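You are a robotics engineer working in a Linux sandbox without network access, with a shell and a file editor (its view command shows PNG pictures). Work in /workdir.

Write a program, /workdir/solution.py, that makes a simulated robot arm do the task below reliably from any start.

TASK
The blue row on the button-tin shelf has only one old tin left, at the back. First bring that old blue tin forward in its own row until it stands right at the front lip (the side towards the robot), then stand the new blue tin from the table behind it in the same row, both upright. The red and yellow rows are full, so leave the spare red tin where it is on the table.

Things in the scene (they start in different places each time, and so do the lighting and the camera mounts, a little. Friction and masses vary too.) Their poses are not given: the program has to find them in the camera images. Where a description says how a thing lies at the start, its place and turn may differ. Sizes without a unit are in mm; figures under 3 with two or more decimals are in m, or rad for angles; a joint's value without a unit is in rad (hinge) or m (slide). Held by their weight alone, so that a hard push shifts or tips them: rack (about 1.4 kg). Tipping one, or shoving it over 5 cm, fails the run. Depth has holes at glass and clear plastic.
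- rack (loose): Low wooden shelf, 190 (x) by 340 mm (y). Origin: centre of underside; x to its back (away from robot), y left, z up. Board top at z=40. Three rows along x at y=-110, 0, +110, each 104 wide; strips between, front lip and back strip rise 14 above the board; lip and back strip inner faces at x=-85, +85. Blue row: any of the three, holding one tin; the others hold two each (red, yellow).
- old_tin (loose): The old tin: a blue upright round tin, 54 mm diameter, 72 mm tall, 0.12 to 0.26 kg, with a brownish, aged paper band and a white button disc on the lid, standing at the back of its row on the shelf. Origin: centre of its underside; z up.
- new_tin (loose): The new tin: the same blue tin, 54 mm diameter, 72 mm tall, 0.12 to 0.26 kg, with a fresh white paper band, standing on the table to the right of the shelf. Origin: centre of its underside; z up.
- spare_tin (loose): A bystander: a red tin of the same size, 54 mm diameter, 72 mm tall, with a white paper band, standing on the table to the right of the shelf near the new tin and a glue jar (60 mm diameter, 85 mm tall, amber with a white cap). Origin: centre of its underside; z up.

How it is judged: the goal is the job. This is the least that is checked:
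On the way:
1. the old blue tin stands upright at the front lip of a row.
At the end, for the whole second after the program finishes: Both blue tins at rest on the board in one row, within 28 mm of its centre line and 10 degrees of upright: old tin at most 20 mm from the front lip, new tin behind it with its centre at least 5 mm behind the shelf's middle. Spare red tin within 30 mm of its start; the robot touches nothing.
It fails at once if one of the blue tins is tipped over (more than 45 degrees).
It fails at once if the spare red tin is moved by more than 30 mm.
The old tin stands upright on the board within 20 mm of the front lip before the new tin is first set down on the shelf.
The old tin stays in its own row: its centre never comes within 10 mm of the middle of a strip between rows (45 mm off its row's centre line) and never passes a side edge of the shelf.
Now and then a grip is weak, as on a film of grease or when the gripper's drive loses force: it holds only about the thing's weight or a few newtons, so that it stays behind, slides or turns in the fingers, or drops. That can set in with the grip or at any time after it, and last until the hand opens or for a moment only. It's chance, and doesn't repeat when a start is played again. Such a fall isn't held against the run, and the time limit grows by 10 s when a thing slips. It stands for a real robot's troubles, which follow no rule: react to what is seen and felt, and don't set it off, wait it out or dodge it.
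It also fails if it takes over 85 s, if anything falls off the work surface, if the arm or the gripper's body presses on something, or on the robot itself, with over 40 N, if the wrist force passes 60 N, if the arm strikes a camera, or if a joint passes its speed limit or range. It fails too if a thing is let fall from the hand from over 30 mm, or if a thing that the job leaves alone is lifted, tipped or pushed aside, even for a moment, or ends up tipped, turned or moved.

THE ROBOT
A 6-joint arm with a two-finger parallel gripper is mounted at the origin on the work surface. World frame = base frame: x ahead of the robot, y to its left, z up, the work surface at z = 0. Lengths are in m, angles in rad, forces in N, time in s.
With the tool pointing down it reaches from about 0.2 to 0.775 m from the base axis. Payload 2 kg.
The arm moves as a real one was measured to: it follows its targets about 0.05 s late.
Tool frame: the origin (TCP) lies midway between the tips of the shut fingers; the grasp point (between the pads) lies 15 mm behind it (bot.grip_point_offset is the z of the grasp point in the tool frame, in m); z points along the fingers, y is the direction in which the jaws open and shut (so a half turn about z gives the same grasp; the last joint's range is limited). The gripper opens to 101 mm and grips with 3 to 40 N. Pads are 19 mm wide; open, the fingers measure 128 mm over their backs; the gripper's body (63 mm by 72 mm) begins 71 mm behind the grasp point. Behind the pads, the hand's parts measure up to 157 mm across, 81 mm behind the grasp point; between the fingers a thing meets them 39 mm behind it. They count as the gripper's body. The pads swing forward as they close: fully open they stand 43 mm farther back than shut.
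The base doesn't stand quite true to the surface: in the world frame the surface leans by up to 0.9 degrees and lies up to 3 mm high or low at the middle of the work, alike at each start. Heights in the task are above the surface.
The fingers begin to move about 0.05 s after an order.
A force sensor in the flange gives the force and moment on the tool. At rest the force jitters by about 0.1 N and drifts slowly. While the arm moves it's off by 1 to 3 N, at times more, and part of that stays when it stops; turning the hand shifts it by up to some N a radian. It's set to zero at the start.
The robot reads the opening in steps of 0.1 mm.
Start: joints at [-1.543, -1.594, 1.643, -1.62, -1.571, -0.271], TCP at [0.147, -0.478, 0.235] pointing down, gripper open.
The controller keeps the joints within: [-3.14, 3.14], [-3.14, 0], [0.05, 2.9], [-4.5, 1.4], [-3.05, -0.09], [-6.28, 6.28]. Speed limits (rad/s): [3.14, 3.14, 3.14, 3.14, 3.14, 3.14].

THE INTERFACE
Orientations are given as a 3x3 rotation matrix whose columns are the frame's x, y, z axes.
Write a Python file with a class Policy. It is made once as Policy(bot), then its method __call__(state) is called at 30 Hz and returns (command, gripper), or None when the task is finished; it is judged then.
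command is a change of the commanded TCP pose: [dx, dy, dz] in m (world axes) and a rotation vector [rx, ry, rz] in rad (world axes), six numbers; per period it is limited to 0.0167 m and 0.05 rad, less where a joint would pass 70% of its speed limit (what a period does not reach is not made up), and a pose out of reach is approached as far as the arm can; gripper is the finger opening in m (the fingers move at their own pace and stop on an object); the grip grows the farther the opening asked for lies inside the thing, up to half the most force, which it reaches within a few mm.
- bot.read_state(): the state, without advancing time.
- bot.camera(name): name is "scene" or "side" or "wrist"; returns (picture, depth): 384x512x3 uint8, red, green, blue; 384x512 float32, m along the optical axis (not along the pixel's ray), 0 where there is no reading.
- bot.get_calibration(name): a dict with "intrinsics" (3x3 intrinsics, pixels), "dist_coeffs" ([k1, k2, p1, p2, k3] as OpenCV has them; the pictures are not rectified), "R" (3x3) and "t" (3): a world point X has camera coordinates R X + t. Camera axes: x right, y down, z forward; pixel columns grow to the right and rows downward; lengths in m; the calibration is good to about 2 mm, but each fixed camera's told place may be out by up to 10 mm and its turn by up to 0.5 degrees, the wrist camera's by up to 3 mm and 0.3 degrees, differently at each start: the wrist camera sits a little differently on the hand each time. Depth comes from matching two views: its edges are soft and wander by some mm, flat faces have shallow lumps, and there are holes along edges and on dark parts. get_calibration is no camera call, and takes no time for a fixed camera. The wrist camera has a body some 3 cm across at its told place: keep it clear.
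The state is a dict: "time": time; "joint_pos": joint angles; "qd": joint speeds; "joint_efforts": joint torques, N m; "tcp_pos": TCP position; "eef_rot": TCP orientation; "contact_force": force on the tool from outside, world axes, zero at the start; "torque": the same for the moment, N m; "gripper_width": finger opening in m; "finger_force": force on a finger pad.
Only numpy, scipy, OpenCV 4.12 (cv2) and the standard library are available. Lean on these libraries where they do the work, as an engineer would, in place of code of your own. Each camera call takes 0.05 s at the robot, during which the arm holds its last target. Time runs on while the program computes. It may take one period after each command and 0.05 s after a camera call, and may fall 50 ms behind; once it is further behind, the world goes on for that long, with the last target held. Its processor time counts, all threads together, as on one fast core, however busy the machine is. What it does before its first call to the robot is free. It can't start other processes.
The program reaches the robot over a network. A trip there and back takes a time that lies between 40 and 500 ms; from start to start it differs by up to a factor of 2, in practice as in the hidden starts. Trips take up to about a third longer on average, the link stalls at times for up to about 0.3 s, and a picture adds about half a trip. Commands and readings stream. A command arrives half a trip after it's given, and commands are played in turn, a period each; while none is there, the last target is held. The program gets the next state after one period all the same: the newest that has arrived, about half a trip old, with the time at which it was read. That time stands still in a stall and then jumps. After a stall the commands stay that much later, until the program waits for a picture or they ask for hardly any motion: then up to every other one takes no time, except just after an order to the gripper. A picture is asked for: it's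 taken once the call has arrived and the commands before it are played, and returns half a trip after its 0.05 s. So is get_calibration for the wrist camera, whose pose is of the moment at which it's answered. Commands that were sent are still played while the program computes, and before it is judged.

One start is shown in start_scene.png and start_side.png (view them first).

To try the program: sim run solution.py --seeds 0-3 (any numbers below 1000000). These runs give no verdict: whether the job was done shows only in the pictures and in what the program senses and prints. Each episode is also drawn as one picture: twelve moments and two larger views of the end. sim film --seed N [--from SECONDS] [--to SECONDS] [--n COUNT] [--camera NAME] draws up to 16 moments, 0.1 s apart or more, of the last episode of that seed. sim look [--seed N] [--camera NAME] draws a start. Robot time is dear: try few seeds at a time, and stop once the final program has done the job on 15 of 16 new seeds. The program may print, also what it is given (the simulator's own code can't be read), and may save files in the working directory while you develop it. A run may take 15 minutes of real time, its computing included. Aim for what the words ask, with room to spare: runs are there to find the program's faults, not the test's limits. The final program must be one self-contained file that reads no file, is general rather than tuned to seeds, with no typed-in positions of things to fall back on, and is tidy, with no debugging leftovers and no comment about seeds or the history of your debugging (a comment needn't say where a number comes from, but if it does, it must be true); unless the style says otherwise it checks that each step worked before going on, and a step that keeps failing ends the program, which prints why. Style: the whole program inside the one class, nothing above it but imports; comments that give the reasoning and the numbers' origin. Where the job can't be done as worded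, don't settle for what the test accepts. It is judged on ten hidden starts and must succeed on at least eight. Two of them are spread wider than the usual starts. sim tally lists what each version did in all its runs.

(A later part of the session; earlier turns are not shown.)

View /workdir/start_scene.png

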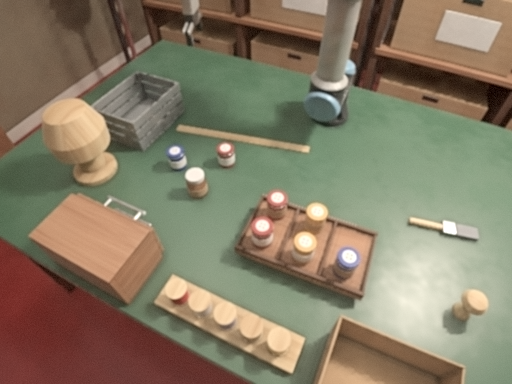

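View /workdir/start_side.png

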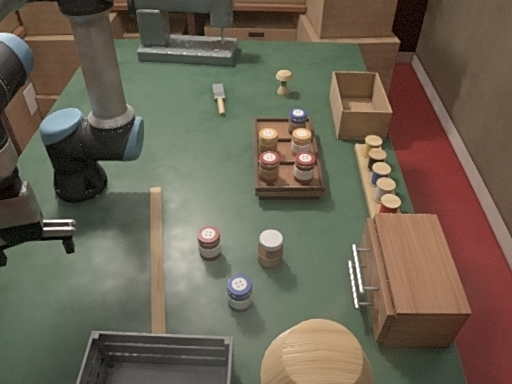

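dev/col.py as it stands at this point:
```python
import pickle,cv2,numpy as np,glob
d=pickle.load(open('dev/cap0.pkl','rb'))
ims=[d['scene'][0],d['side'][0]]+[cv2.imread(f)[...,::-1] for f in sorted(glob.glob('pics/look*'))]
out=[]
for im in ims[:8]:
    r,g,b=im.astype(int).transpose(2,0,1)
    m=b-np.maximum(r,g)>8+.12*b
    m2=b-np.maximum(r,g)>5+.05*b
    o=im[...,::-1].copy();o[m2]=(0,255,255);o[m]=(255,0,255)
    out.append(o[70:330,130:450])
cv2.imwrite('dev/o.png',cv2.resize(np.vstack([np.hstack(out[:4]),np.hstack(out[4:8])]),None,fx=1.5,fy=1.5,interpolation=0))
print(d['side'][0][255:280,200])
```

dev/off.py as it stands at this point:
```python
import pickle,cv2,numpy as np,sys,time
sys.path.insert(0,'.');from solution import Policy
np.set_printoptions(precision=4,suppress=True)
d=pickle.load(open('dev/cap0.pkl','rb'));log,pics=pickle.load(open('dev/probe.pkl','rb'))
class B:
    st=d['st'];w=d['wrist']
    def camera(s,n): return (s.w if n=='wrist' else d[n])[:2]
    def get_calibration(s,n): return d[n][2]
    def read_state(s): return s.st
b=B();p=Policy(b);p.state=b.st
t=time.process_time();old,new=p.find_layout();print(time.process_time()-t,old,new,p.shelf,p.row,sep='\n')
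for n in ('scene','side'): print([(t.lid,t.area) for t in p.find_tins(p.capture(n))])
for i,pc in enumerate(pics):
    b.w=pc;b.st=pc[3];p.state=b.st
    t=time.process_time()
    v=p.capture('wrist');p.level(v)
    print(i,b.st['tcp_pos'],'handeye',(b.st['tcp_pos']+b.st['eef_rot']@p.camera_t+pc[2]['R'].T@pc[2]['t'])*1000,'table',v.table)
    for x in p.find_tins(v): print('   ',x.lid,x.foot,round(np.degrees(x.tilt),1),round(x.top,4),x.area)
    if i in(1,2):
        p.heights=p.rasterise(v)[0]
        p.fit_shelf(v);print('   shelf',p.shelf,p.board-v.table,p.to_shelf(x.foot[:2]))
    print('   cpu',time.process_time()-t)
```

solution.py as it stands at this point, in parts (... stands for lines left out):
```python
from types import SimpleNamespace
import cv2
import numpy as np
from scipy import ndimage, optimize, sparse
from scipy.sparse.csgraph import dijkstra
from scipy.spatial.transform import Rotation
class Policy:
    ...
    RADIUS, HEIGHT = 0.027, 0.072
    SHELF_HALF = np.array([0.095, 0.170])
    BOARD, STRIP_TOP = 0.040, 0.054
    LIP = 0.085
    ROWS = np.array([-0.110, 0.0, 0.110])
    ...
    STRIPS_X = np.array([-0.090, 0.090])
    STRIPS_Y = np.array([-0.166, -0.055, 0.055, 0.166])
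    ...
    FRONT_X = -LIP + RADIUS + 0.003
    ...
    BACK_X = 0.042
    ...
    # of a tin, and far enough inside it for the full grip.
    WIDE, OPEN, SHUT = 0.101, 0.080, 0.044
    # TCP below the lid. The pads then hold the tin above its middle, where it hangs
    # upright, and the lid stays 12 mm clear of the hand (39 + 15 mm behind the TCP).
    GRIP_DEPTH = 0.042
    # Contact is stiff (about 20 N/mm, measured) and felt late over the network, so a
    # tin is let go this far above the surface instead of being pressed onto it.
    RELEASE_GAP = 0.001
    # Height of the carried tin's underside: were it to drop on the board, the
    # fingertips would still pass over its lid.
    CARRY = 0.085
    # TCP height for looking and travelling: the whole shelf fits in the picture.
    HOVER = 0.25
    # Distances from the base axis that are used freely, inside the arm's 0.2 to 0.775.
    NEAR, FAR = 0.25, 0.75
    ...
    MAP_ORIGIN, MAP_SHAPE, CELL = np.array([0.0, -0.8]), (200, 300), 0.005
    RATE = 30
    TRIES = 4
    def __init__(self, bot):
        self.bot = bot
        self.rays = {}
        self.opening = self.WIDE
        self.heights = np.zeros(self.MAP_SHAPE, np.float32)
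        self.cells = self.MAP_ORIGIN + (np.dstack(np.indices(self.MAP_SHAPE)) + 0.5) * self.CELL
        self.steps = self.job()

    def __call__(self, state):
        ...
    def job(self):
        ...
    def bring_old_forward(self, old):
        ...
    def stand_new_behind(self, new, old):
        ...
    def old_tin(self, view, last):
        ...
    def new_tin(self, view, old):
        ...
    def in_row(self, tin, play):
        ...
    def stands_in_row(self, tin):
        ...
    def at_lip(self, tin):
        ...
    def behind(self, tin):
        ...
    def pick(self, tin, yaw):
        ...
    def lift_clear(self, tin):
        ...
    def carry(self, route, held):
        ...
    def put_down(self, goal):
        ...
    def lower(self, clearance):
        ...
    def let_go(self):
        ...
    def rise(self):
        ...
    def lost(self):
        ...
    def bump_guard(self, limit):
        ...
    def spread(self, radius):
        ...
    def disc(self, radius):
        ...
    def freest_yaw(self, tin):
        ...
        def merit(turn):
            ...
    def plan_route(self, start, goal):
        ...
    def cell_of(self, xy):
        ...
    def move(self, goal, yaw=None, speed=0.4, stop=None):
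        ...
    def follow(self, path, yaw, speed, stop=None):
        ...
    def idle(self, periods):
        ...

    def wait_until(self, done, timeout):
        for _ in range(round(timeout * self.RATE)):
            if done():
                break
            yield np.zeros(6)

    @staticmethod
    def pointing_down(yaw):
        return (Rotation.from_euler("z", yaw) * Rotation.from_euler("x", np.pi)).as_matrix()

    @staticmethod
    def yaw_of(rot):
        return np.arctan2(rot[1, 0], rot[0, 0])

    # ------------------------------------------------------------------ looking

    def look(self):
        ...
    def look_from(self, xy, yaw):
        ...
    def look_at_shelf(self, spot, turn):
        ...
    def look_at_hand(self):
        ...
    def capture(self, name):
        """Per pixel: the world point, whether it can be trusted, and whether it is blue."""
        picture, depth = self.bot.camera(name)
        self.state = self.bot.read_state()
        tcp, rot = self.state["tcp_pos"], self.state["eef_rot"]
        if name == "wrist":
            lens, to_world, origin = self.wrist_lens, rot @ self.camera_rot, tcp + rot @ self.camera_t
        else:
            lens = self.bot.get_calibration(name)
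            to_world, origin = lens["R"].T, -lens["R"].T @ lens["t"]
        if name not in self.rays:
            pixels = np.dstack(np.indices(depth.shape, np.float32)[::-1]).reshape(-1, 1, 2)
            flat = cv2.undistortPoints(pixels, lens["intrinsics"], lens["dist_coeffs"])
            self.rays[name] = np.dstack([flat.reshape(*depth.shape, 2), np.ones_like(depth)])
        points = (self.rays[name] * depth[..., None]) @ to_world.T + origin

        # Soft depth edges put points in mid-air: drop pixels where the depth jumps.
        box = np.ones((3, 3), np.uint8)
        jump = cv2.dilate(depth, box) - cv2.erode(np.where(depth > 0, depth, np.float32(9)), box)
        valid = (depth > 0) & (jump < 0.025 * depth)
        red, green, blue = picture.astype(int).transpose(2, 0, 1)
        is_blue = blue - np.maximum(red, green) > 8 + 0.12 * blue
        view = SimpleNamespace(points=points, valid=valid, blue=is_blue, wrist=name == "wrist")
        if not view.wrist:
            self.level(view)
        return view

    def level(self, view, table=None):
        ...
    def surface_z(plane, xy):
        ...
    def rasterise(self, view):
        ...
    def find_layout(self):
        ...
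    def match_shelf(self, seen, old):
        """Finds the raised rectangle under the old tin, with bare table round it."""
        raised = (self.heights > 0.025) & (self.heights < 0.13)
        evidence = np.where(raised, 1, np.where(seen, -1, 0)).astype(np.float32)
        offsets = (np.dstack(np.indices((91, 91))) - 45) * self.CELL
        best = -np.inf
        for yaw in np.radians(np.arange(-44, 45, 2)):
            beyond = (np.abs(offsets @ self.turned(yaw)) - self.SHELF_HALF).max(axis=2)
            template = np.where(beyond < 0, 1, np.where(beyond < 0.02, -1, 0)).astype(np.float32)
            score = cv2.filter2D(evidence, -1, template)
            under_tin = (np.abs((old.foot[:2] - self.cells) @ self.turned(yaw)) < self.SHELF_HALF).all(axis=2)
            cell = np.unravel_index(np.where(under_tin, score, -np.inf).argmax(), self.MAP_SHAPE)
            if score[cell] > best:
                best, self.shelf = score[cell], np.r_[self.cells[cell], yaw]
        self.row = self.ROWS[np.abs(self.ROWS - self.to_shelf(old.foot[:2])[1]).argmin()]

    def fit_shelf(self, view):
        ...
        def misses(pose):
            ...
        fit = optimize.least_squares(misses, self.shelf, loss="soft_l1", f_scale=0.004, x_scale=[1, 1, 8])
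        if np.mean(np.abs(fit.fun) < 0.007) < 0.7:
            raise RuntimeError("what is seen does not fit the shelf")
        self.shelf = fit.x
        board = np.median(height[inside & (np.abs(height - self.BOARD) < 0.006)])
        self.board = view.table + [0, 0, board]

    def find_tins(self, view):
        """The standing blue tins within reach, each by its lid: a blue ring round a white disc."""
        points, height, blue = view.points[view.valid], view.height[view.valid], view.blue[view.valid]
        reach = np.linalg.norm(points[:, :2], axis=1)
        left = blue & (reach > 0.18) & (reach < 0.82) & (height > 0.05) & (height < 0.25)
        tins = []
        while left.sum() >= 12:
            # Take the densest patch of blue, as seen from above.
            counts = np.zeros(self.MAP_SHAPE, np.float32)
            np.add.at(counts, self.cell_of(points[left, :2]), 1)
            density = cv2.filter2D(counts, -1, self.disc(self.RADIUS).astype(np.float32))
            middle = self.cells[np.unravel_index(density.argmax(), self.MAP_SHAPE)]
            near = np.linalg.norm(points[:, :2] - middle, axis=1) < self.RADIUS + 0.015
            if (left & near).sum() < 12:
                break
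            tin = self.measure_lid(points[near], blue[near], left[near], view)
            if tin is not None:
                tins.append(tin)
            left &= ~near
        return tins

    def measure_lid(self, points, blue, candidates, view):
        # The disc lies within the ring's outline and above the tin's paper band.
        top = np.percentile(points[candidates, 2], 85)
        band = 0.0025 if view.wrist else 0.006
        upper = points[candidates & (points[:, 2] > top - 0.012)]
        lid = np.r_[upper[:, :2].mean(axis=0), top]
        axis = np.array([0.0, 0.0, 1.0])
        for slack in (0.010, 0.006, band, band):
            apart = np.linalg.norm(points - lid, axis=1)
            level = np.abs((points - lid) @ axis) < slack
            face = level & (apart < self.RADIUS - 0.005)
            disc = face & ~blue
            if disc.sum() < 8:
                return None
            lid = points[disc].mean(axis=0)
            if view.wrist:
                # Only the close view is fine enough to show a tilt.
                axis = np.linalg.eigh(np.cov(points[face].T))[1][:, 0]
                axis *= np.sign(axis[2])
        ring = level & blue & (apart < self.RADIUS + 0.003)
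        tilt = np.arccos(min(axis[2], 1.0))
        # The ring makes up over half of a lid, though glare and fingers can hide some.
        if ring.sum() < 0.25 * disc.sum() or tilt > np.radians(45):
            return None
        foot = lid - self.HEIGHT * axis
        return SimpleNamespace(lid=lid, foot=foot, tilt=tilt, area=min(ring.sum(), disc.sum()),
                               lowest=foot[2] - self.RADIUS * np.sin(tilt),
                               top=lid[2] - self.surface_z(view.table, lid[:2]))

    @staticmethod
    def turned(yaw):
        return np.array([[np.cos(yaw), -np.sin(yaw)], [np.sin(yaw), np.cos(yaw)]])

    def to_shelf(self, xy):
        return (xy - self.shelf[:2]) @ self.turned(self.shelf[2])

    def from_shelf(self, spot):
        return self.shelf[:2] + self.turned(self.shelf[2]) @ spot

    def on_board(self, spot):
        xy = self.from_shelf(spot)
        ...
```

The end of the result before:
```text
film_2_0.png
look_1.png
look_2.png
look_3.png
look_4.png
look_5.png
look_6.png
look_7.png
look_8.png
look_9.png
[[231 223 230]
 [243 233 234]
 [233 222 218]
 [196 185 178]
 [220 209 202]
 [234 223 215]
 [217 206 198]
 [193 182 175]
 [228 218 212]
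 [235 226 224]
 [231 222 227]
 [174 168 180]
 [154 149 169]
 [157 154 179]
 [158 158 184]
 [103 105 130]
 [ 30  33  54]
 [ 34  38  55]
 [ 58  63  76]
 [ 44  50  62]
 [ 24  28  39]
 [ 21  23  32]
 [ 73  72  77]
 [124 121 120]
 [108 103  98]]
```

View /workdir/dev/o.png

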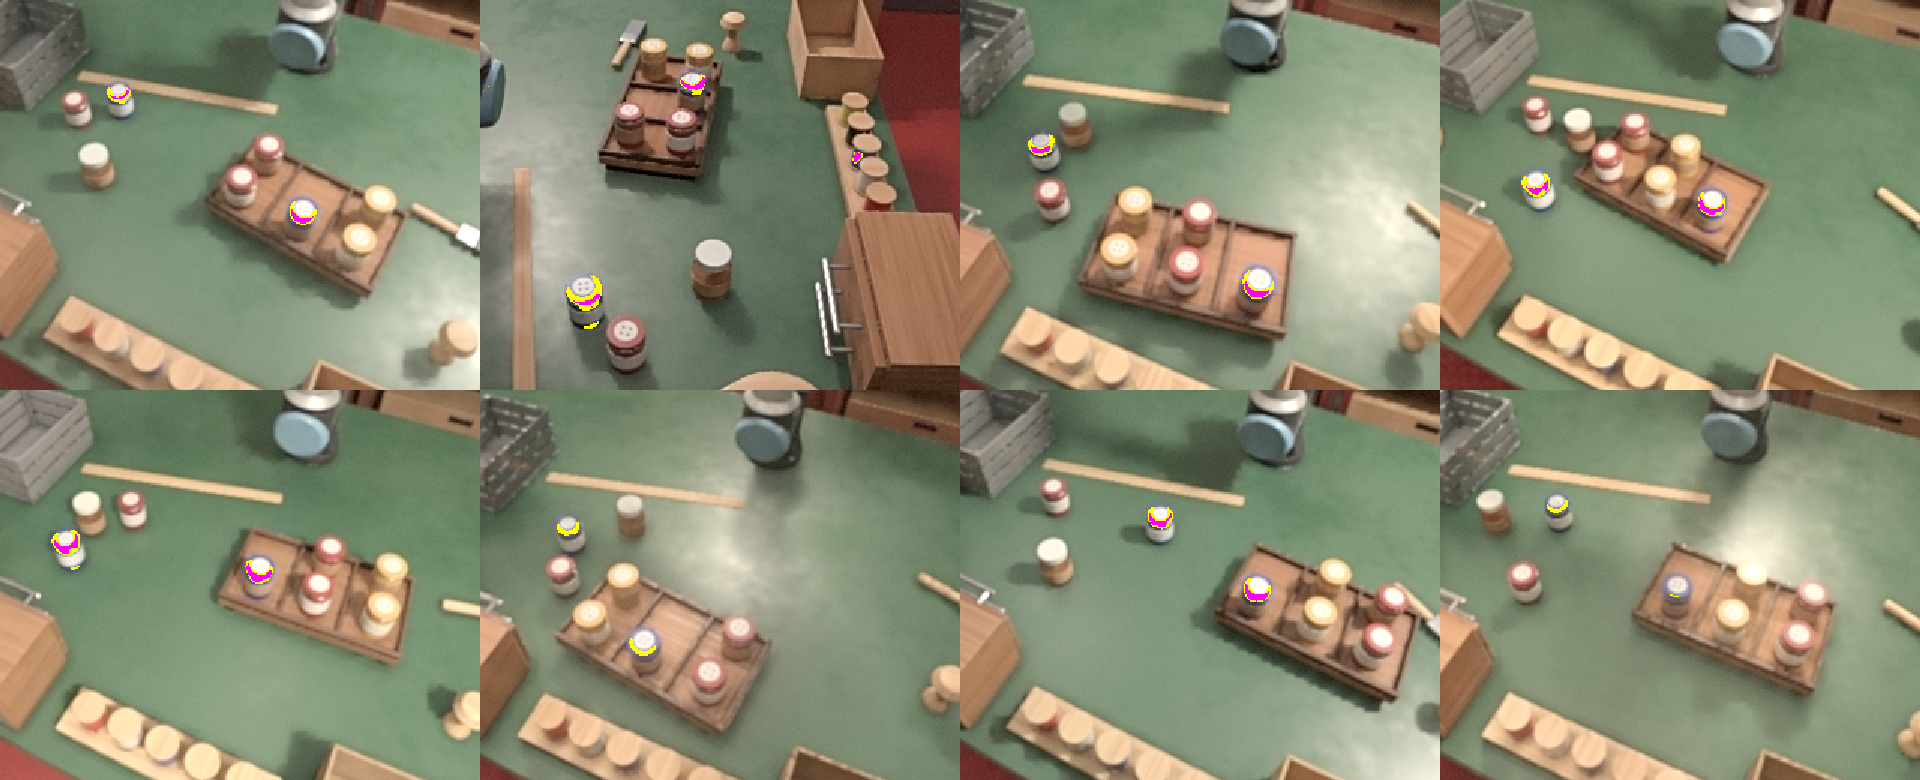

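```bash
cd /workdir; cat > dev/col.py <<'E'
import pickle,cv2,numpy as np,glob
np.set_printoptions(linewidth=220)
d=pickle.load(open('dev/cap0.pkl','rb'))
ims=[d['scene'][0],d['side'][0]]+[cv2.imread(f)[...,::-1] for f in sorted(glob.glob('pics/look*'))]
im=ims[7];print(im[190:216:2,287].tolist());print(im[203,274:300:2].tolist())
out=[]
for im in ims[:12]:
    r,g,b=im.astype(float).transpose(2,0,1)
    s=(b-(r+g)/2)/(b+30)
    s2=(b-g)/(b+30)
    out.append(np.vstack([im[70:330,130:450,::-1],cv2.applyColorMap(np.clip(s*800+128,0,255).astype(np.uint8),cv2.COLORMAP_TURBO)[70:330,130:450]]))
cv2.imwrite('dev/o.png',np.vstack([np.hstack(out[:5]),np.hstack(out[5:10])]))
E
python3 dev/col.py
```

View /workdir/dev/o.png

```text
[[197, 159, 137], [170, 145, 140], [202, 187, 185], [241, 228, 216], [238, 224, 206], [244, 230, 211], [250, 237, 223], [228, 219, 220], [149, 144, 160], [112, 105, 122], [98, 86, 91], [95, 77, 71], [130, 106, 88]]
[[159, 121, 93], [157, 125, 107], [142, 123, 124], [134, 126, 141], [158, 151, 165], [216, 207, 210], [244, 233, 228], [249, 238, 229], [246, 235, 229], [222, 213, 216], [170, 161, 173], [157, 140, 148], [187, 154, 141]]
```

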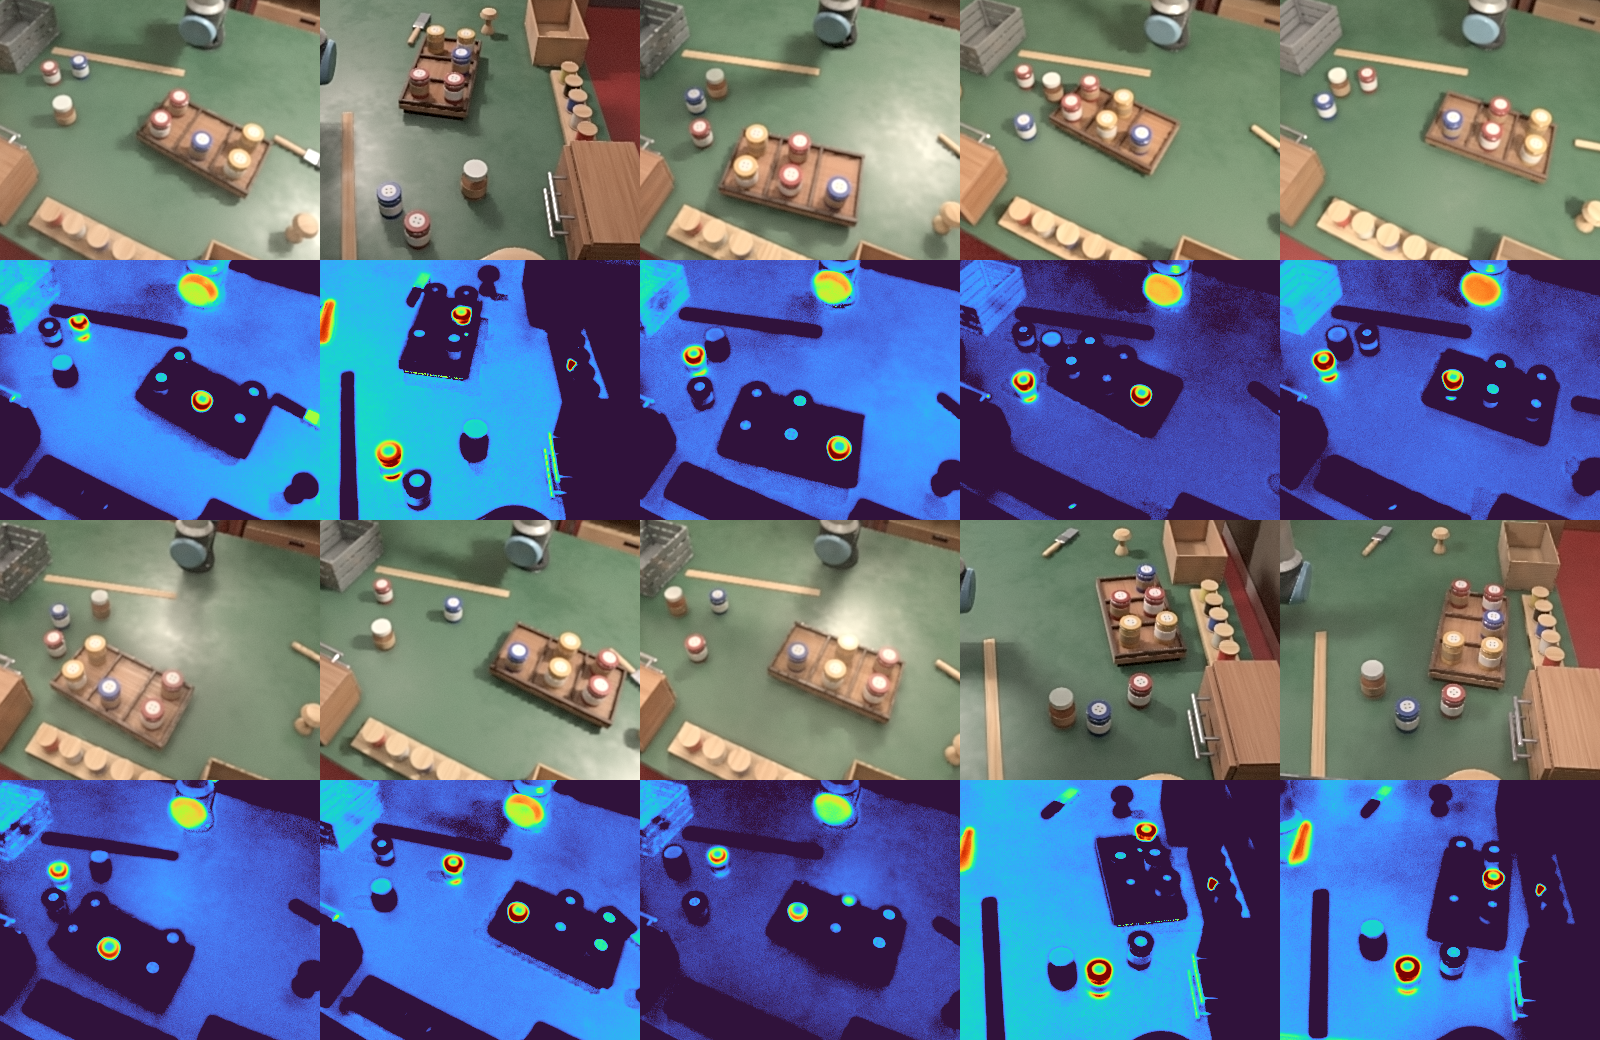

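```bash
cd /workdir; python3 - <<'E'
s=open('solution.py').read()
def rep(a,b):
    global s
    assert s.count(a)==1,a
    s=s.replace(a,b)
rep('''        red, green, blue = picture.astype(int).transpose(2, 0, 1)
        is_blue = blue - np.maximum(red, green) > 8 + 0.12 * blue
        view = SimpleNamespace(points=points, valid=valid, blue=is_blue, wrist=name == "wrist")
''','''        # Blue over the other colours, nearly free of brightness; the 30 calms dark pixels.
        red, green, blue = picture.astype(np.float32).transpose(2, 0, 1)
        tint = (blue - (red + green) / 2) / (blue + 30)
        view = SimpleNamespace(points=points, valid=valid, tint=tint, wrist=name == "wrist")
''')
rep("whether it can be trusted, and whether it is blue.","whether it can be trusted, and how blue it is.")
a=s.index("    def find_tins");b=s.index("    @staticmethod\n    def turned")
s=s[:a]+'''    def find_tins(self, view):
        """The standing blue tins within reach, each by its lid: a blue ring round a white disc."""
        points, height, tint = view.points[view.valid], view.height[view.valid], view.tint[view.valid]
        # The light's colour shifts all tints alike. In sample pictures white lay about 0.05
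        # above the green table and a washed-out blue 0.17; burnt-out white is at 0.
        threshold = max(0.015, np.median(tint[np.abs(height) < 0.01]) + 0.11) if (np.abs(height) < 0.01).any() else 0.05
        reach = np.linalg.norm(points[:, :2], axis=1)
        raised = (reach > 0.18) & (reach < 0.82) & (height > 0.05) & (height < 0.25)
        points, tint = points[raised], tint[raised]
        left = tint > threshold
        tins = []
        for _ in range(8):
            # Take the densest patch of blue, as seen from above.
            counts = np.zeros(self.MAP_SHAPE, np.float32)
            np.add.at(counts, self.cell_of(points[left, :2]), tint[left])
            density = cv2.filter2D(counts, -1, self.disc(self.RADIUS).astype(np.float32))
            middle = self.cells[np.unravel_index(density.argmax(), self.MAP_SHAPE)]
            near = np.linalg.norm(points[:, :2] - middle, axis=1) < self.RADIUS + 0.025
            if (left & near).sum() < 6:
                break
            tin = self.measure_lid(points[near], tint[near], points[left & near], view)
            if tin is not None:
                tins.append(tin)
            left &= ~near
        return tins

    def measure_lid(self, points, tint, blue, view):
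        """Homes in on the white disc, starting from the highest blue points. None if no lid."""
        top = np.percentile(blue[:, 2], 85)
        lid = np.r_[blue[blue[:, 2] > top - 0.012, :2].mean(axis=0), top]
        axis = np.array([0.0, 0.0, 1.0])
        band = 0.0025 if view.wrist else 0.006
        for slack in (0.010, 0.006, band, band, band):
            apart = np.linalg.norm(points - lid, axis=1)
            face = (np.abs((points - lid) @ axis) < slack) & (apart < self.RADIUS)
            if face.sum() < 25:
                return None
            ring = face & (tint > np.percentile(tint[face], [10, 90]).mean())
            disc = face & ~ring & (apart < self.RADIUS - 0.005)
            if min(ring.sum(), disc.sum()) < 6:
                return None
            lid = points[disc].mean(axis=0)
            if view.wrist:
                # Only the close view is fine enough to show a tilt.
                axis = np.linalg.eigh(np.cov(points[face].T))[1][:, 0]
                axis *= np.sign(axis[2])
        tilt = np.arccos(min(axis[2], 1.0))
        # On a red or yellow lid the bluer part would be the inner one.
        contrast = tint[ring].mean() - tint[disc].mean()
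        if apart[ring].mean() < apart[disc].mean() + 0.004 or contrast < 0.04 or tilt > np.radians(45):
            return None
        foot = lid - self.HEIGHT * axis
        return SimpleNamespace(lid=lid, foot=foot, tilt=tilt, score=contrast * ring.sum(),
                               lowest=foot[2] - self.RADIUS * np.sin(tilt),
                               top=lid[2] - self.surface_z(view.table, lid[:2]))

'''+s[b:]
s=s.replace("t.area","t.score")
rep('''        threshold = max(0.015, np.median(tint[np.abs(height) < 0.01]) + 0.11) if (np.abs(height) < 0.01).any() else 0.05
''','''        on_table = tint[np.abs(height) < 0.01]
        threshold = max(0.015, np.median(on_table) + 0.11) if on_table.size > 500 else 0.05
''')
rep("RELEASE_GAP = 0.001","RELEASE_GAP = 0.0015")
rep("        self.bot = bot\n","        cv2.setNumThreads(1)  # every thread's time counts against the program\n        self.bot = bot\n")
rep('''        offsets = (np.dstack(np.indices((91, 91))) - 45) * self.CELL
''','''        offsets = (np.dstack(np.indices((91, 91))) - 45) * self.CELL
        to_tin = old.foot[:2] - self.cells
''')
rep("(np.abs((old.foot[:2] - self.cells) @ self.turned(yaw))","(np.abs(to_tin @ self.turned(yaw))")
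open('solution.py','w').write(s)
E
sed -i 's/\.area/.score/g' dev/off.py; OMP_NUM_THREADS=1 OPENBLAS_NUM_THREADS=1 python3 dev/off.py
cat > dev/wrap.txt <<'E'


import pickle, os, time as _t
_P = Policy
class _Bot:
    def __init__(s,b,rec): s.b=b; s.rec=rec
    def camera(s,n):
        r=s.b.camera(n); s.rec.append(('cam',n,r,s.b.read_state())); return r
    def get_calibration(s,n):
        r=s.b.get_calibration(n); s.rec.append(('cal',n,r)); return r
    def read_state(s): return s.b.read_state()
class Policy(_P):
    def __init__(s,bot):
        s.rec=[]; s.log=[]
        np.set_printoptions(precision=4,suppress=True)
        super().__init__(_Bot(bot,s.rec))
    def say(s,*a): print(f"{s.state['time']:5.1f}",*a)
    def __call__(s,st):
        try: r=super().__call__(st)
        except Exception:
            import traceback; print(traceback.format_exc()); r=None
        s.log.append((st,getattr(s,'pos',None),s.opening))
        if r is None:
            i=0
            while os.path.exists(f'dev/rec{i}.pkl'): i+=1
            pickle.dump((s.rec,s.log,s.heights,getattr(s,'route',None)),open(f'dev/rec{i}.pkl','wb')); print('rec',i)
        return r
    def find_tins(s,v):
        r=super().find_tins(v)
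        s.say('W' if v.wrist else 'F',[(t.lid.round(4).tolist(),round(float(np.degrees(t.tilt)),1),round(float(t.top),4),int(t.score))+((tuple((s.to_shelf(t.foot[:2])*1000).round(1).tolist()),) if hasattr(s,'shelf') else ()) for t in r], 'ff',round(s.state['finger_force'],1))
        return r
    def fit_shelf(s,v):
        a=s.shelf.copy(); super().fit_shelf(v); s.say('shelf',s.shelf,'d',((s.shelf-a)*1000).round(1),'row',s.row)
    def plan_route(s,a,b):
        s.route=super().plan_route(a,b); s.say('route len',round(np.linalg.norm(np.diff(s.route,axis=0),axis=1).sum(),2),'zmax',s.route[:,2].max().round(3)); return s.route
    def freest_yaw(s,t):
        r=super().freest_yaw(t); s.say('turn',round(np.degrees(r-s.shelf[2]))); return r
E
cat > dev/go.sh <<'E'
cd /workdir; cat solution.py dev/wrap.txt > dev/dbg.py; sim run dev/dbg.py --seeds $1
E
```

```text
1.432644551
namespace(lid=array([0.5283, 0.1482, 0.1165]), foot=array([0.5283, 0.1482, 0.0445]), tilt=np.float64(0.0), score=np.float64(10.417382717132568), lowest=np.float64(0.04446519598164789), top=np.float64(0.11142543353611821))
namespace(lid=array([ 0.3813, -0.3287,  0.0736]), foot=array([ 0.3813, -0.3287,  0.0016]), tilt=np.float64(0.0), score=np.float64(15.849589884281158), lowest=np.float64(0.0015780593840948598), top=np.float64(0.07444325500133324))
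[ 0.4825  0.1475 -0.1396]
0.0
[(array([0.5283, 0.1482, 0.1165]), np.float64(10.417382717132568)), (array([0.1797, 0.0376, 0.2288]), np.float64(3.5287353321909904)), (array([ 0.3756, -0.3287,  0.076 ]), np.float64(6.71389052271843)), (array([ 0.1862, -0.0283,  0.2213]), np.float64(1.6279534995555878))]
[(array([ 0.1839, -0.0317,  0.2218]), np.float64(4.345022484660149)), (array([ 0.3813, -0.3287,  0.0736]), np.float64(15.849589884281158)), (array([0.5334, 0.1455, 0.1112]), np.float64(9.364542603492737))]
0 [ 0.39 -0.33  0.25] handeye [-0.0018 -0.0014  0.001 ] table [ 0.006   0.001  -0.0034]
    [ 0.3817 -0.327   0.0711] [ 0.382  -0.3267 -0.0009] 0.3 0.0725 289.7258691191673
   cpu 0.07202149199999974
1 [0.5  0.15 0.25] handeye [-0.0003 -0.006   0.0081] table [ 0.0034  0.0018 -0.0047]
    [0.5336 0.1475 0.1102] [0.5336 0.1481 0.0382] 0.5 0.1128 433.5577934086323
   shelf [ 0.4831  0.1481 -0.1475] [0.     0.     0.0401] [0.05   0.0074]
   cpu 0.12570458699999998
2 [0.5  0.15 0.19] handeye [-0.0022 -0.006  -0.0025] table [ 0.003   0.0018 -0.0044]
    [0.5337 0.1472 0.1102] [0.5338 0.1475 0.0382] 0.2 0.1128 694.6662330627441
   shelf [ 0.4833  0.1477 -0.1474] [0.     0.     0.0401] [0.05   0.0071]
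   cpu 0.09467565499999964
3 [ 0.39 -0.33  0.19] handeye [-0.0018 -0.002   0.0009] table [ 0.0037  0.0017 -0.0023]
    [ 0.382  -0.3283  0.0711] [ 0.382  -0.3281 -0.0009] 0.2 0.0725 492.20825481414795
   cpu 0.03239905899999984
4 [ 0.3845 -0.3292  0.1   ] handeye [-0.0035 -0.0077  0.0033] table [ 0.0023  0.0017 -0.0016]
    [ 0.3821 -0.3287  0.0713] [ 0.3817 -0.3288 -0.0007] 0.3 0.0725 1006.153572678566
   cpu 0.08224695199999976
5 [ 0.3845 -0.3292  0.0286] handeye [-0.0013  0.001  -0.0023] table [ 0.0023  0.0015 -0.0015]
    [ 0.3823 -0.3291  0.0715] [ 0.3819 -0.3287 -0.0005] 0.4 0.0726 2031.5683509409428
   cpu 0.04935288499999979
6 [ 0.3846 -0.3293  0.0288] handeye [-0.0027 -0.0028 -0.0005] table [ 0.0029  0.0016 -0.0018]
    [ 0.382  -0.3315  0.0715] [ 0.3814 -0.3312 -0.0005] 0.6 0.0726 2034.4193540811539
   cpu 0.04605087299999999
7 [ 0.3844 -0.3291  0.0905] handeye [-0.0028 -0.006   0.0024] table [ 0.0038  0.0015 -0.0022]
    [ 0.3819 -0.3314  0.1331] [ 0.3814 -0.331   0.0611] 0.5 0.1344 2006.3853449821472
   cpu 0.05208575599999987
8 [ 0.3853 -0.2299  0.0281] handeye [ 0.0002 -0.0044  0.0006] table [ 0.0027  0.0013 -0.0025]
    [ 0.3827 -0.2321  0.0709] [ 0.3822 -0.2318 -0.0011] 0.5 0.0727 1976.9520528316498
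   cpu 0.048618963000000015
9 [ 0.3845 -0.2292  0.19  ] handeye [-0.001  -0.0061  0.0018] table [ 0.0037  0.0017 -0.0029]
    [ 0.3825 -0.2314  0.0706] [ 0.3826 -0.2309 -0.0014] 0.4 0.0725 487.1285153031349
   cpu 0.03604826300000008
```

```bash
cd /workdir; python3 - <<'E'
s=open('solution.py').read()
s=s.replace('''        reach = np.linalg.norm(points[:, :2], axis=1)
        raised = (reach > 0.18)''','''        # Nearer than this are the robot's own blue caps.
        reach = np.linalg.norm(points[:, :2], axis=1)
        raised = (reach > 0.23)''')
open('solution.py','w').write(s)
E
sh dev/go.sh 1-2
```

```text
seed 1: ran (30.94 s, 1.32 s of it while the program computed)
  peaks (forces smoothed over 0.04 s; joint_speed as a share of its limit): {'wrist_N': 4.85, 'joint_speed': 0.41}
  printed:
      0.4 F [([0.6727, 0.1765, 0.1047], 0.0, 0.1123, 17), ([0.5322, -0.3009, 0.0641], 0.0, 0.073, 10)] ff 0.0
      0.9 F [([0.5297, -0.3052, 0.0665], 0.0, 0.0704, 30), ([0.6717, 0.1656, 0.1063], 0.0, 0.1123, 8)] ff 0.0
      4.6 shelf [0.6408 0.0604 0.1298] d [-6.7  2.9 -9.8] row 0.11
      4.6 W [([0.6712, 0.1776, 0.1113], 0.5, 0.1124, 403, (45.9, 112.0))] ff 0.0
      8.0 W [([0.6712, 0.1771, 0.1186], 0.7, 0.1197, 2108, (45.7, 112.5))] ff 21.7
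     10.0 W [([0.5717, 0.1616, 0.1165], 0.7, 0.1181, 2067, (-55.1, 110.1))] ff 21.7
     14.0 shelf [0.6388 0.0602 0.1343] d [-2.  -0.2  4.5] row 0.11
     14.0 W [([0.5697, 0.1606, 0.1112], 1.0, 0.1125, 242, (-56.1, 109.5))] ff 0.0
     16.2 W [([0.5263, -0.3014, 0.0722], 0.8, 0.0723, 278, (-160.3, -342.4))] ff 0.0
     16.2 route len 0.85 zmax 0.085
     16.2 turn 0
     19.8 W [([0.5267, -0.3008, 0.0795], 0.6, 0.0796, 1826, (-160.2, -342.6))] ff 21.2
     25.2 W [([0.6647, 0.1776, 0.1553], 0.5, 0.1571, 1053, (40.9, 112.6))] ff 21.3
     29.4 shelf [0.6388 0.0604 0.1329] d [ 0.   0.2 -1.4] row 0.11
     29.4 W [([0.6669, 0.173, 0.1112], 0.5, 0.1123, 470, (42.6, 108.5)), ([0.5697, 0.1607, 0.1111], 1.4, 0.1124, 252, (-56.2, 110.0))] ff 0.0
     29.4 W [([0.6669, 0.173, 0.1112], 0.5, 0.1123, 470, (42.6, 108.5)), ([0.5697, 0.1607, 0.1111], 1.4, 0.1124, 252, (-56.2, 110.0))] ff 0.0
    Done: the old tin is at the front lip and the new tin stands behind it.
    rec 0
seed 2: ran (34.46 s, 1.02 s of it while the program computed)
  peaks (forces smoothed over 0.04 s; joint_speed as a share of its limit): {'wrist_N': 5.04, 'joint_speed': 0.43}
  printed:
      0.5 F [([0.5559, 0.0857, 0.1099], 0.0, 0.1124, 13), ([0.6267, -0.2432, 0.0666], 0.0, 0.0704, 13)] ff 0.0
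      0.9 F [([0.6344, -0.2454, 0.0727], 0.0, 0.0714, 10), ([0.5643, 0.0788, 0.1158], 0.0, 0.1155, 5)] ff 0.0
      4.3 shelf [ 0.4987 -0.021  -0.1248] d [ -8.8  -3.5 -20.1] row 0.11
      4.3 W [([0.5535, 0.0807, 0.1091], 1.1, 0.1127, 382, (42.9, 107.0))] ff 0.0
      7.8 W [([0.5491, 0.0839, 0.1094], 0.5, 0.113, 756, (37.4, 110.7))] ff 14.9
    The grip is weak: setting the tin back to grip it anew.
     10.0 shelf [ 0.4989 -0.0209 -0.1233] d [0.2 0.2 1.6] row 0.11
     10.0 W [([0.5509, 0.081, 0.1089], 0.9, 0.1126, 382, (40.2, 107.3))] ff 0.0
     13.3 W [([0.5459, 0.0838, 0.1168], 0.4, 0.1205, 808, (34.3, 109.9))] ff 21.1
     15.2 W [([0.4588, 0.0953, 0.1144], 0.2, 0.1183, 809, (-53.9, 110.6))] ff 21.1
     19.6 shelf [ 0.4987 -0.0258 -0.1273] d [-0.2 -4.9 -4.1] row 0.11
     19.6 W [([0.4583, 0.087, 0.1086], 0.5, 0.1127, 333, (-55.0, 106.8))] ff 0.0
     21.4 W [([0.6243, -0.2557, 0.0709], 0.3, 0.0725, 336, (153.4, -212.1))] ff 0.0
     21.4 route len 0.43 zmax 0.083
     21.4 turn 0
     25.0 W [([0.6243, -0.2579, 0.0787], 0.5, 0.0804, 2175, (153.4, -214.4))] ff 21.6
     28.6 W [([0.5544, 0.0758, 0.1535], 0.4, 0.1573, 2168, (41.8, 107.6))] ff 21.6
     33.0 shelf [ 0.4987 -0.0257 -0.1255] d [-0.   0.1  1.8] row 0.11
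     33.0 W [([0.5551, 0.078, 0.1088], 0.3, 0.1126, 360, (43.2, 110.3)), ([0.4583, 0.0871, 0.1084], 0.7, 0.1126, 338, (-54.9, 107.1))] ff 0.0
     33.0 W [([0.5551, 0.078, 0.1088], 0.3, 0.1126, 360, (43.2, 110.3)), ([0.4583, 0.0871, 0.1084], 0.7, 0.1126, 338, (-54.9, 107.1))] ff 0.0
    Done: the old tin is at the front lip and the new tin stands behind it.
    rec 1
seed 1 drawn, picture: /workdir/pics/film_4_1.png
seed 2 drawn, picture: /workdir/pics/film_4_2.png
2 run
```

View /workdir/pics/film_4_1.png

```bash
cd /workdir; cat > dev/show.py <<'E'
import pickle,cv2,numpy as np,sys
rows=[]
for i in sys.argv[1:]:
    rec,log,H,route=pickle.load(open(f'dev/rec{i}.pkl','rb'))
    ims=[r[2][0][...,::-1] for r in rec if r[0]=='cam' and r[1]=='wrist']
    m=cv2.applyColorMap(np.clip(H/.2*255,0,255).astype(np.uint8),cv2.COLORMAP_TURBO)
    m=cv2.resize(m,None,fx=2,fy=2,interpolation=0)
    if route is not None:
        cv2.polylines(m,[((route[:,[1,0]]-[-.8,0])/.0025).astype(np.int32)],False,(255,255,255))
    ims=[cv2.resize(x,(400,300)) for x in ims+[m[:384,44:556]]]
    while len(ims)%5: ims.append(ims[0]*0)
    rows+=[np.hstack(ims[k:k+5]) for k in range(0,len(ims),5)]
cv2.imwrite('dev/o.png',np.vstack(rows))
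E
python3 dev/show.py 0 1
cat > dev/lg.py <<'E'
import pickle,numpy as np,sys
np.set_printoptions(precision=4,suppress=True)
rec,log,H,route=pickle.load(open(f'dev/rec{sys.argv[1]}.pkl','rb'))
for st,p,w in log[::int(sys.argv[4])]:
    if float(sys.argv[2])<st['time']<float(sys.argv[3]): print(round(st['time'],2),st['tcp_pos'],p,st['contact_force'].round(1),w,round(st['gripper_width'],4),round(st['finger_force'],1))
E
python3 dev/lg.py 1 6.3 8.6 2
```

View /workdir/dev/o.png

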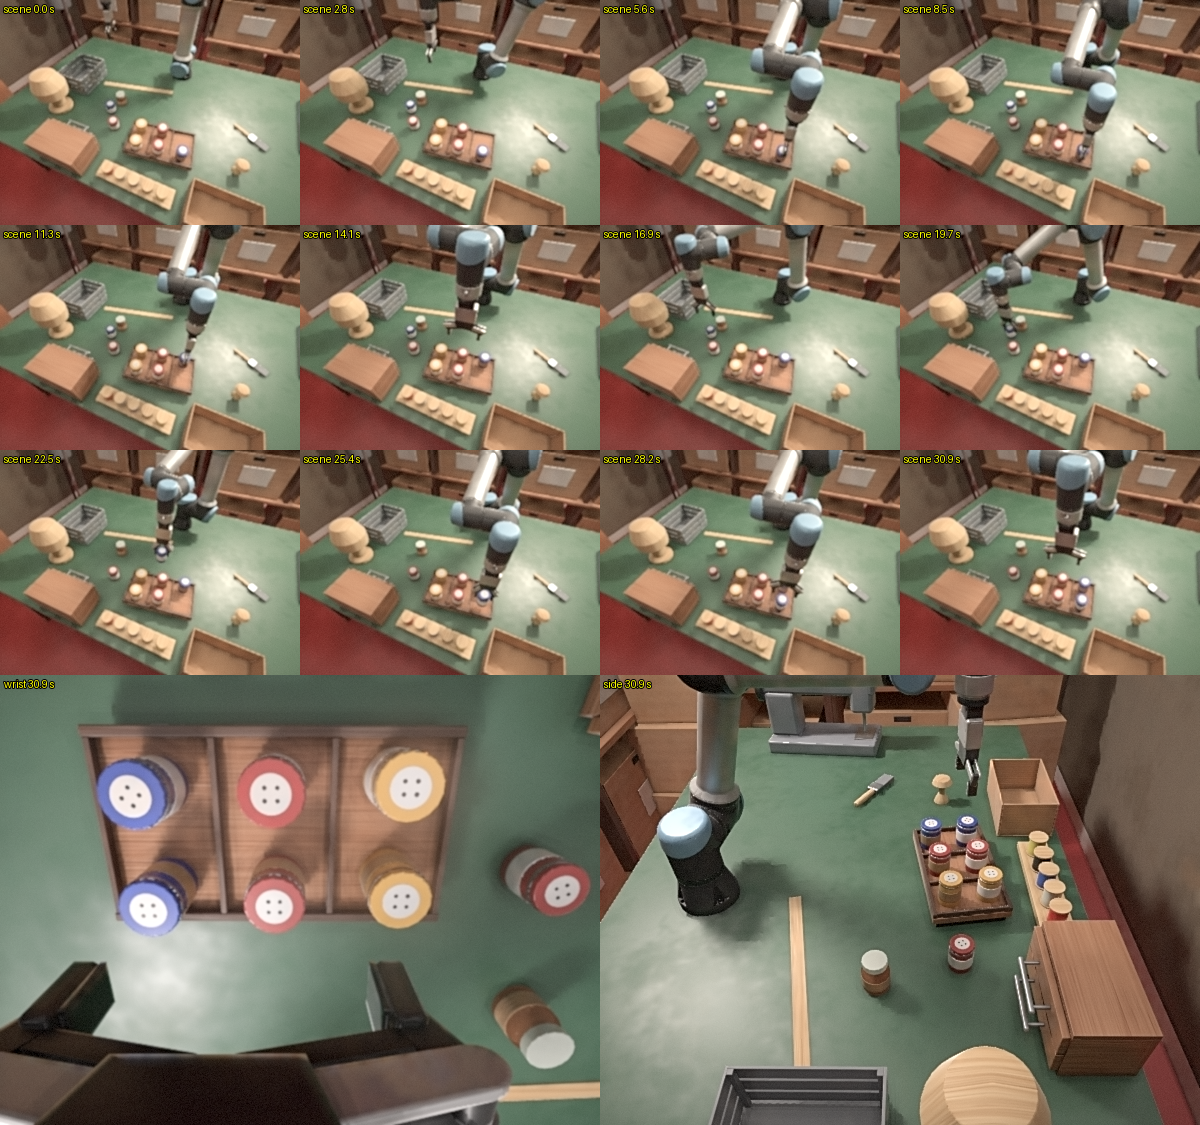

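```text
6.34 [0.5536 0.0805 0.0682] [0.5537 0.0805 0.0671] [-0.4 -0.7 -0.2] 0.044 0.08 0.0
6.41 [0.5536 0.0805 0.0672] [0.5537 0.0805 0.0671] [-0.5 -1.1 -0.2] 0.044 0.08 0.0
6.44 [0.5536 0.0805 0.067 ] [0.5537 0.0805 0.0671] [-0.5 -0.7  0.3] 0.044 0.08 0.0
6.54 [0.5537 0.0805 0.067 ] [0.5537 0.0805 0.0671] [-0.2 -0.9 -0.1] 0.044 0.0729 0.0
6.59 [0.5537 0.0805 0.0671] [0.5537 0.0805 0.0671] [-0.5 -0.7  0. ] 0.044 0.0665 0.0
6.67 [0.5539 0.0805 0.0672] [0.5537 0.0805 0.0671] [-0.6 -1.1  0.4] 0.044 0.056 0.4
6.75 [0.554  0.0805 0.0674] [0.5537 0.0805 0.0671] [-0.6 -0.9  3.5] 0.044 0.0535 20.7
6.82 [0.554  0.0804 0.0674] [0.5537 0.0805 0.0671] [-0.5 -0.8  3.3] 0.044 0.0535 20.7
6.88 [0.554  0.0804 0.0674] [0.5537 0.0805 0.0678] [-0.7 -1.2  3.4] 0.044 0.0535 20.7
6.91 [0.554  0.0805 0.0674] [0.5537 0.0805 0.0697] [ 0.  -0.9  1.9] 0.044 0.0535 20.6
7.01 [0.554  0.0805 0.0673] [0.5537 0.0805 0.0724] [ 0.4 -0.9  1.4] 0.044 0.0536 15.2
7.07 [0.554  0.0805 0.0673] [0.5537 0.0805 0.0744] [ 0.4 -1.2  1.4] 0.044 0.0536 14.9
7.15 [0.5537 0.0805 0.0675] [0.5537 0.0805 0.075 ] [-0.3 -0.7 -1.3] 0.044 0.0536 14.7
7.17 [0.5536 0.0805 0.0679] [0.5537 0.0805 0.0751] [ 0.  -0.6 -1.7] 0.044 0.0536 14.7
7.28 [0.5536 0.0805 0.0715] [0.5537 0.0805 0.0751] [-1.1 -1.1 -1. ] 0.044 0.0536 14.6
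7.35 [0.5537 0.0805 0.0736] [0.5537 0.0805 0.0751] [-1.  -0.4 -1.5] 0.044 0.0536 13.5
7.41 [0.5537 0.0805 0.0746] [0.5537 0.0805 0.0751] [-1.  -0.5 -1.1] 0.044 0.0536 13.9
7.82 [0.5537 0.0805 0.075 ] [0.5537 0.0805 0.0751] [-0.2 -0.5 -0.8] 0.044 0.0535 14.9
7.83 [0.5537 0.0805 0.075 ] [0.5537 0.0805 0.0751] [-0.3 -0.7 -1. ] 0.08 0.0535 14.9
7.9 [0.5537 0.0805 0.075 ] [0.5537 0.0805 0.0751] [-0.8 -0.5 -1.2] 0.08 0.0535 14.9
8.01 [0.5537 0.0805 0.075 ] [0.5537 0.0805 0.0751] [-0.4 -0.5 -0.9] 0.08 0.0535 14.9
8.08 [0.5537 0.0805 0.075 ] [0.5537 0.0805 0.0751] [-0.6 -0.5 -0.9] 0.08 0.0535 14.9
8.15 [0.5537 0.0805 0.075 ] [0.5537 0.0805 0.0751] [-0.2 -0.6 -0.1] 0.08 0.0596 0.0
8.21 [0.5537 0.0805 0.0751] [0.5537 0.0805 0.0751] [-0.6 -0.6 -0.3] 0.08 0.0669 0.0
8.26 [0.5537 0.0805 0.0751] [0.5537 0.0805 0.0756] [-0.6 -0.6 -0.2] 0.08 0.0733 0.0
8.35 [0.5537 0.0805 0.0751] [0.5537 0.0805 0.0786] [-0.4 -0.5 -0.1] 0.08 0.08 0.0
8.42 [0.5537 0.0805 0.0751] [0.5537 0.0805 0.0857] [-0.6 -0.6 -0.4] 0.08 0.08 0.0
8.47 [0.5537 0.0805 0.0751] [0.5537 0.0805 0.0965] [-0.4 -0.7 -0.5] 0.08 0.08 0.0
8.55 [0.5536 0.0805 0.0756] [0.5537 0.0805 0.1085] [-0.4 -0.6 -1.2] 0.08 0.08 0.0
```

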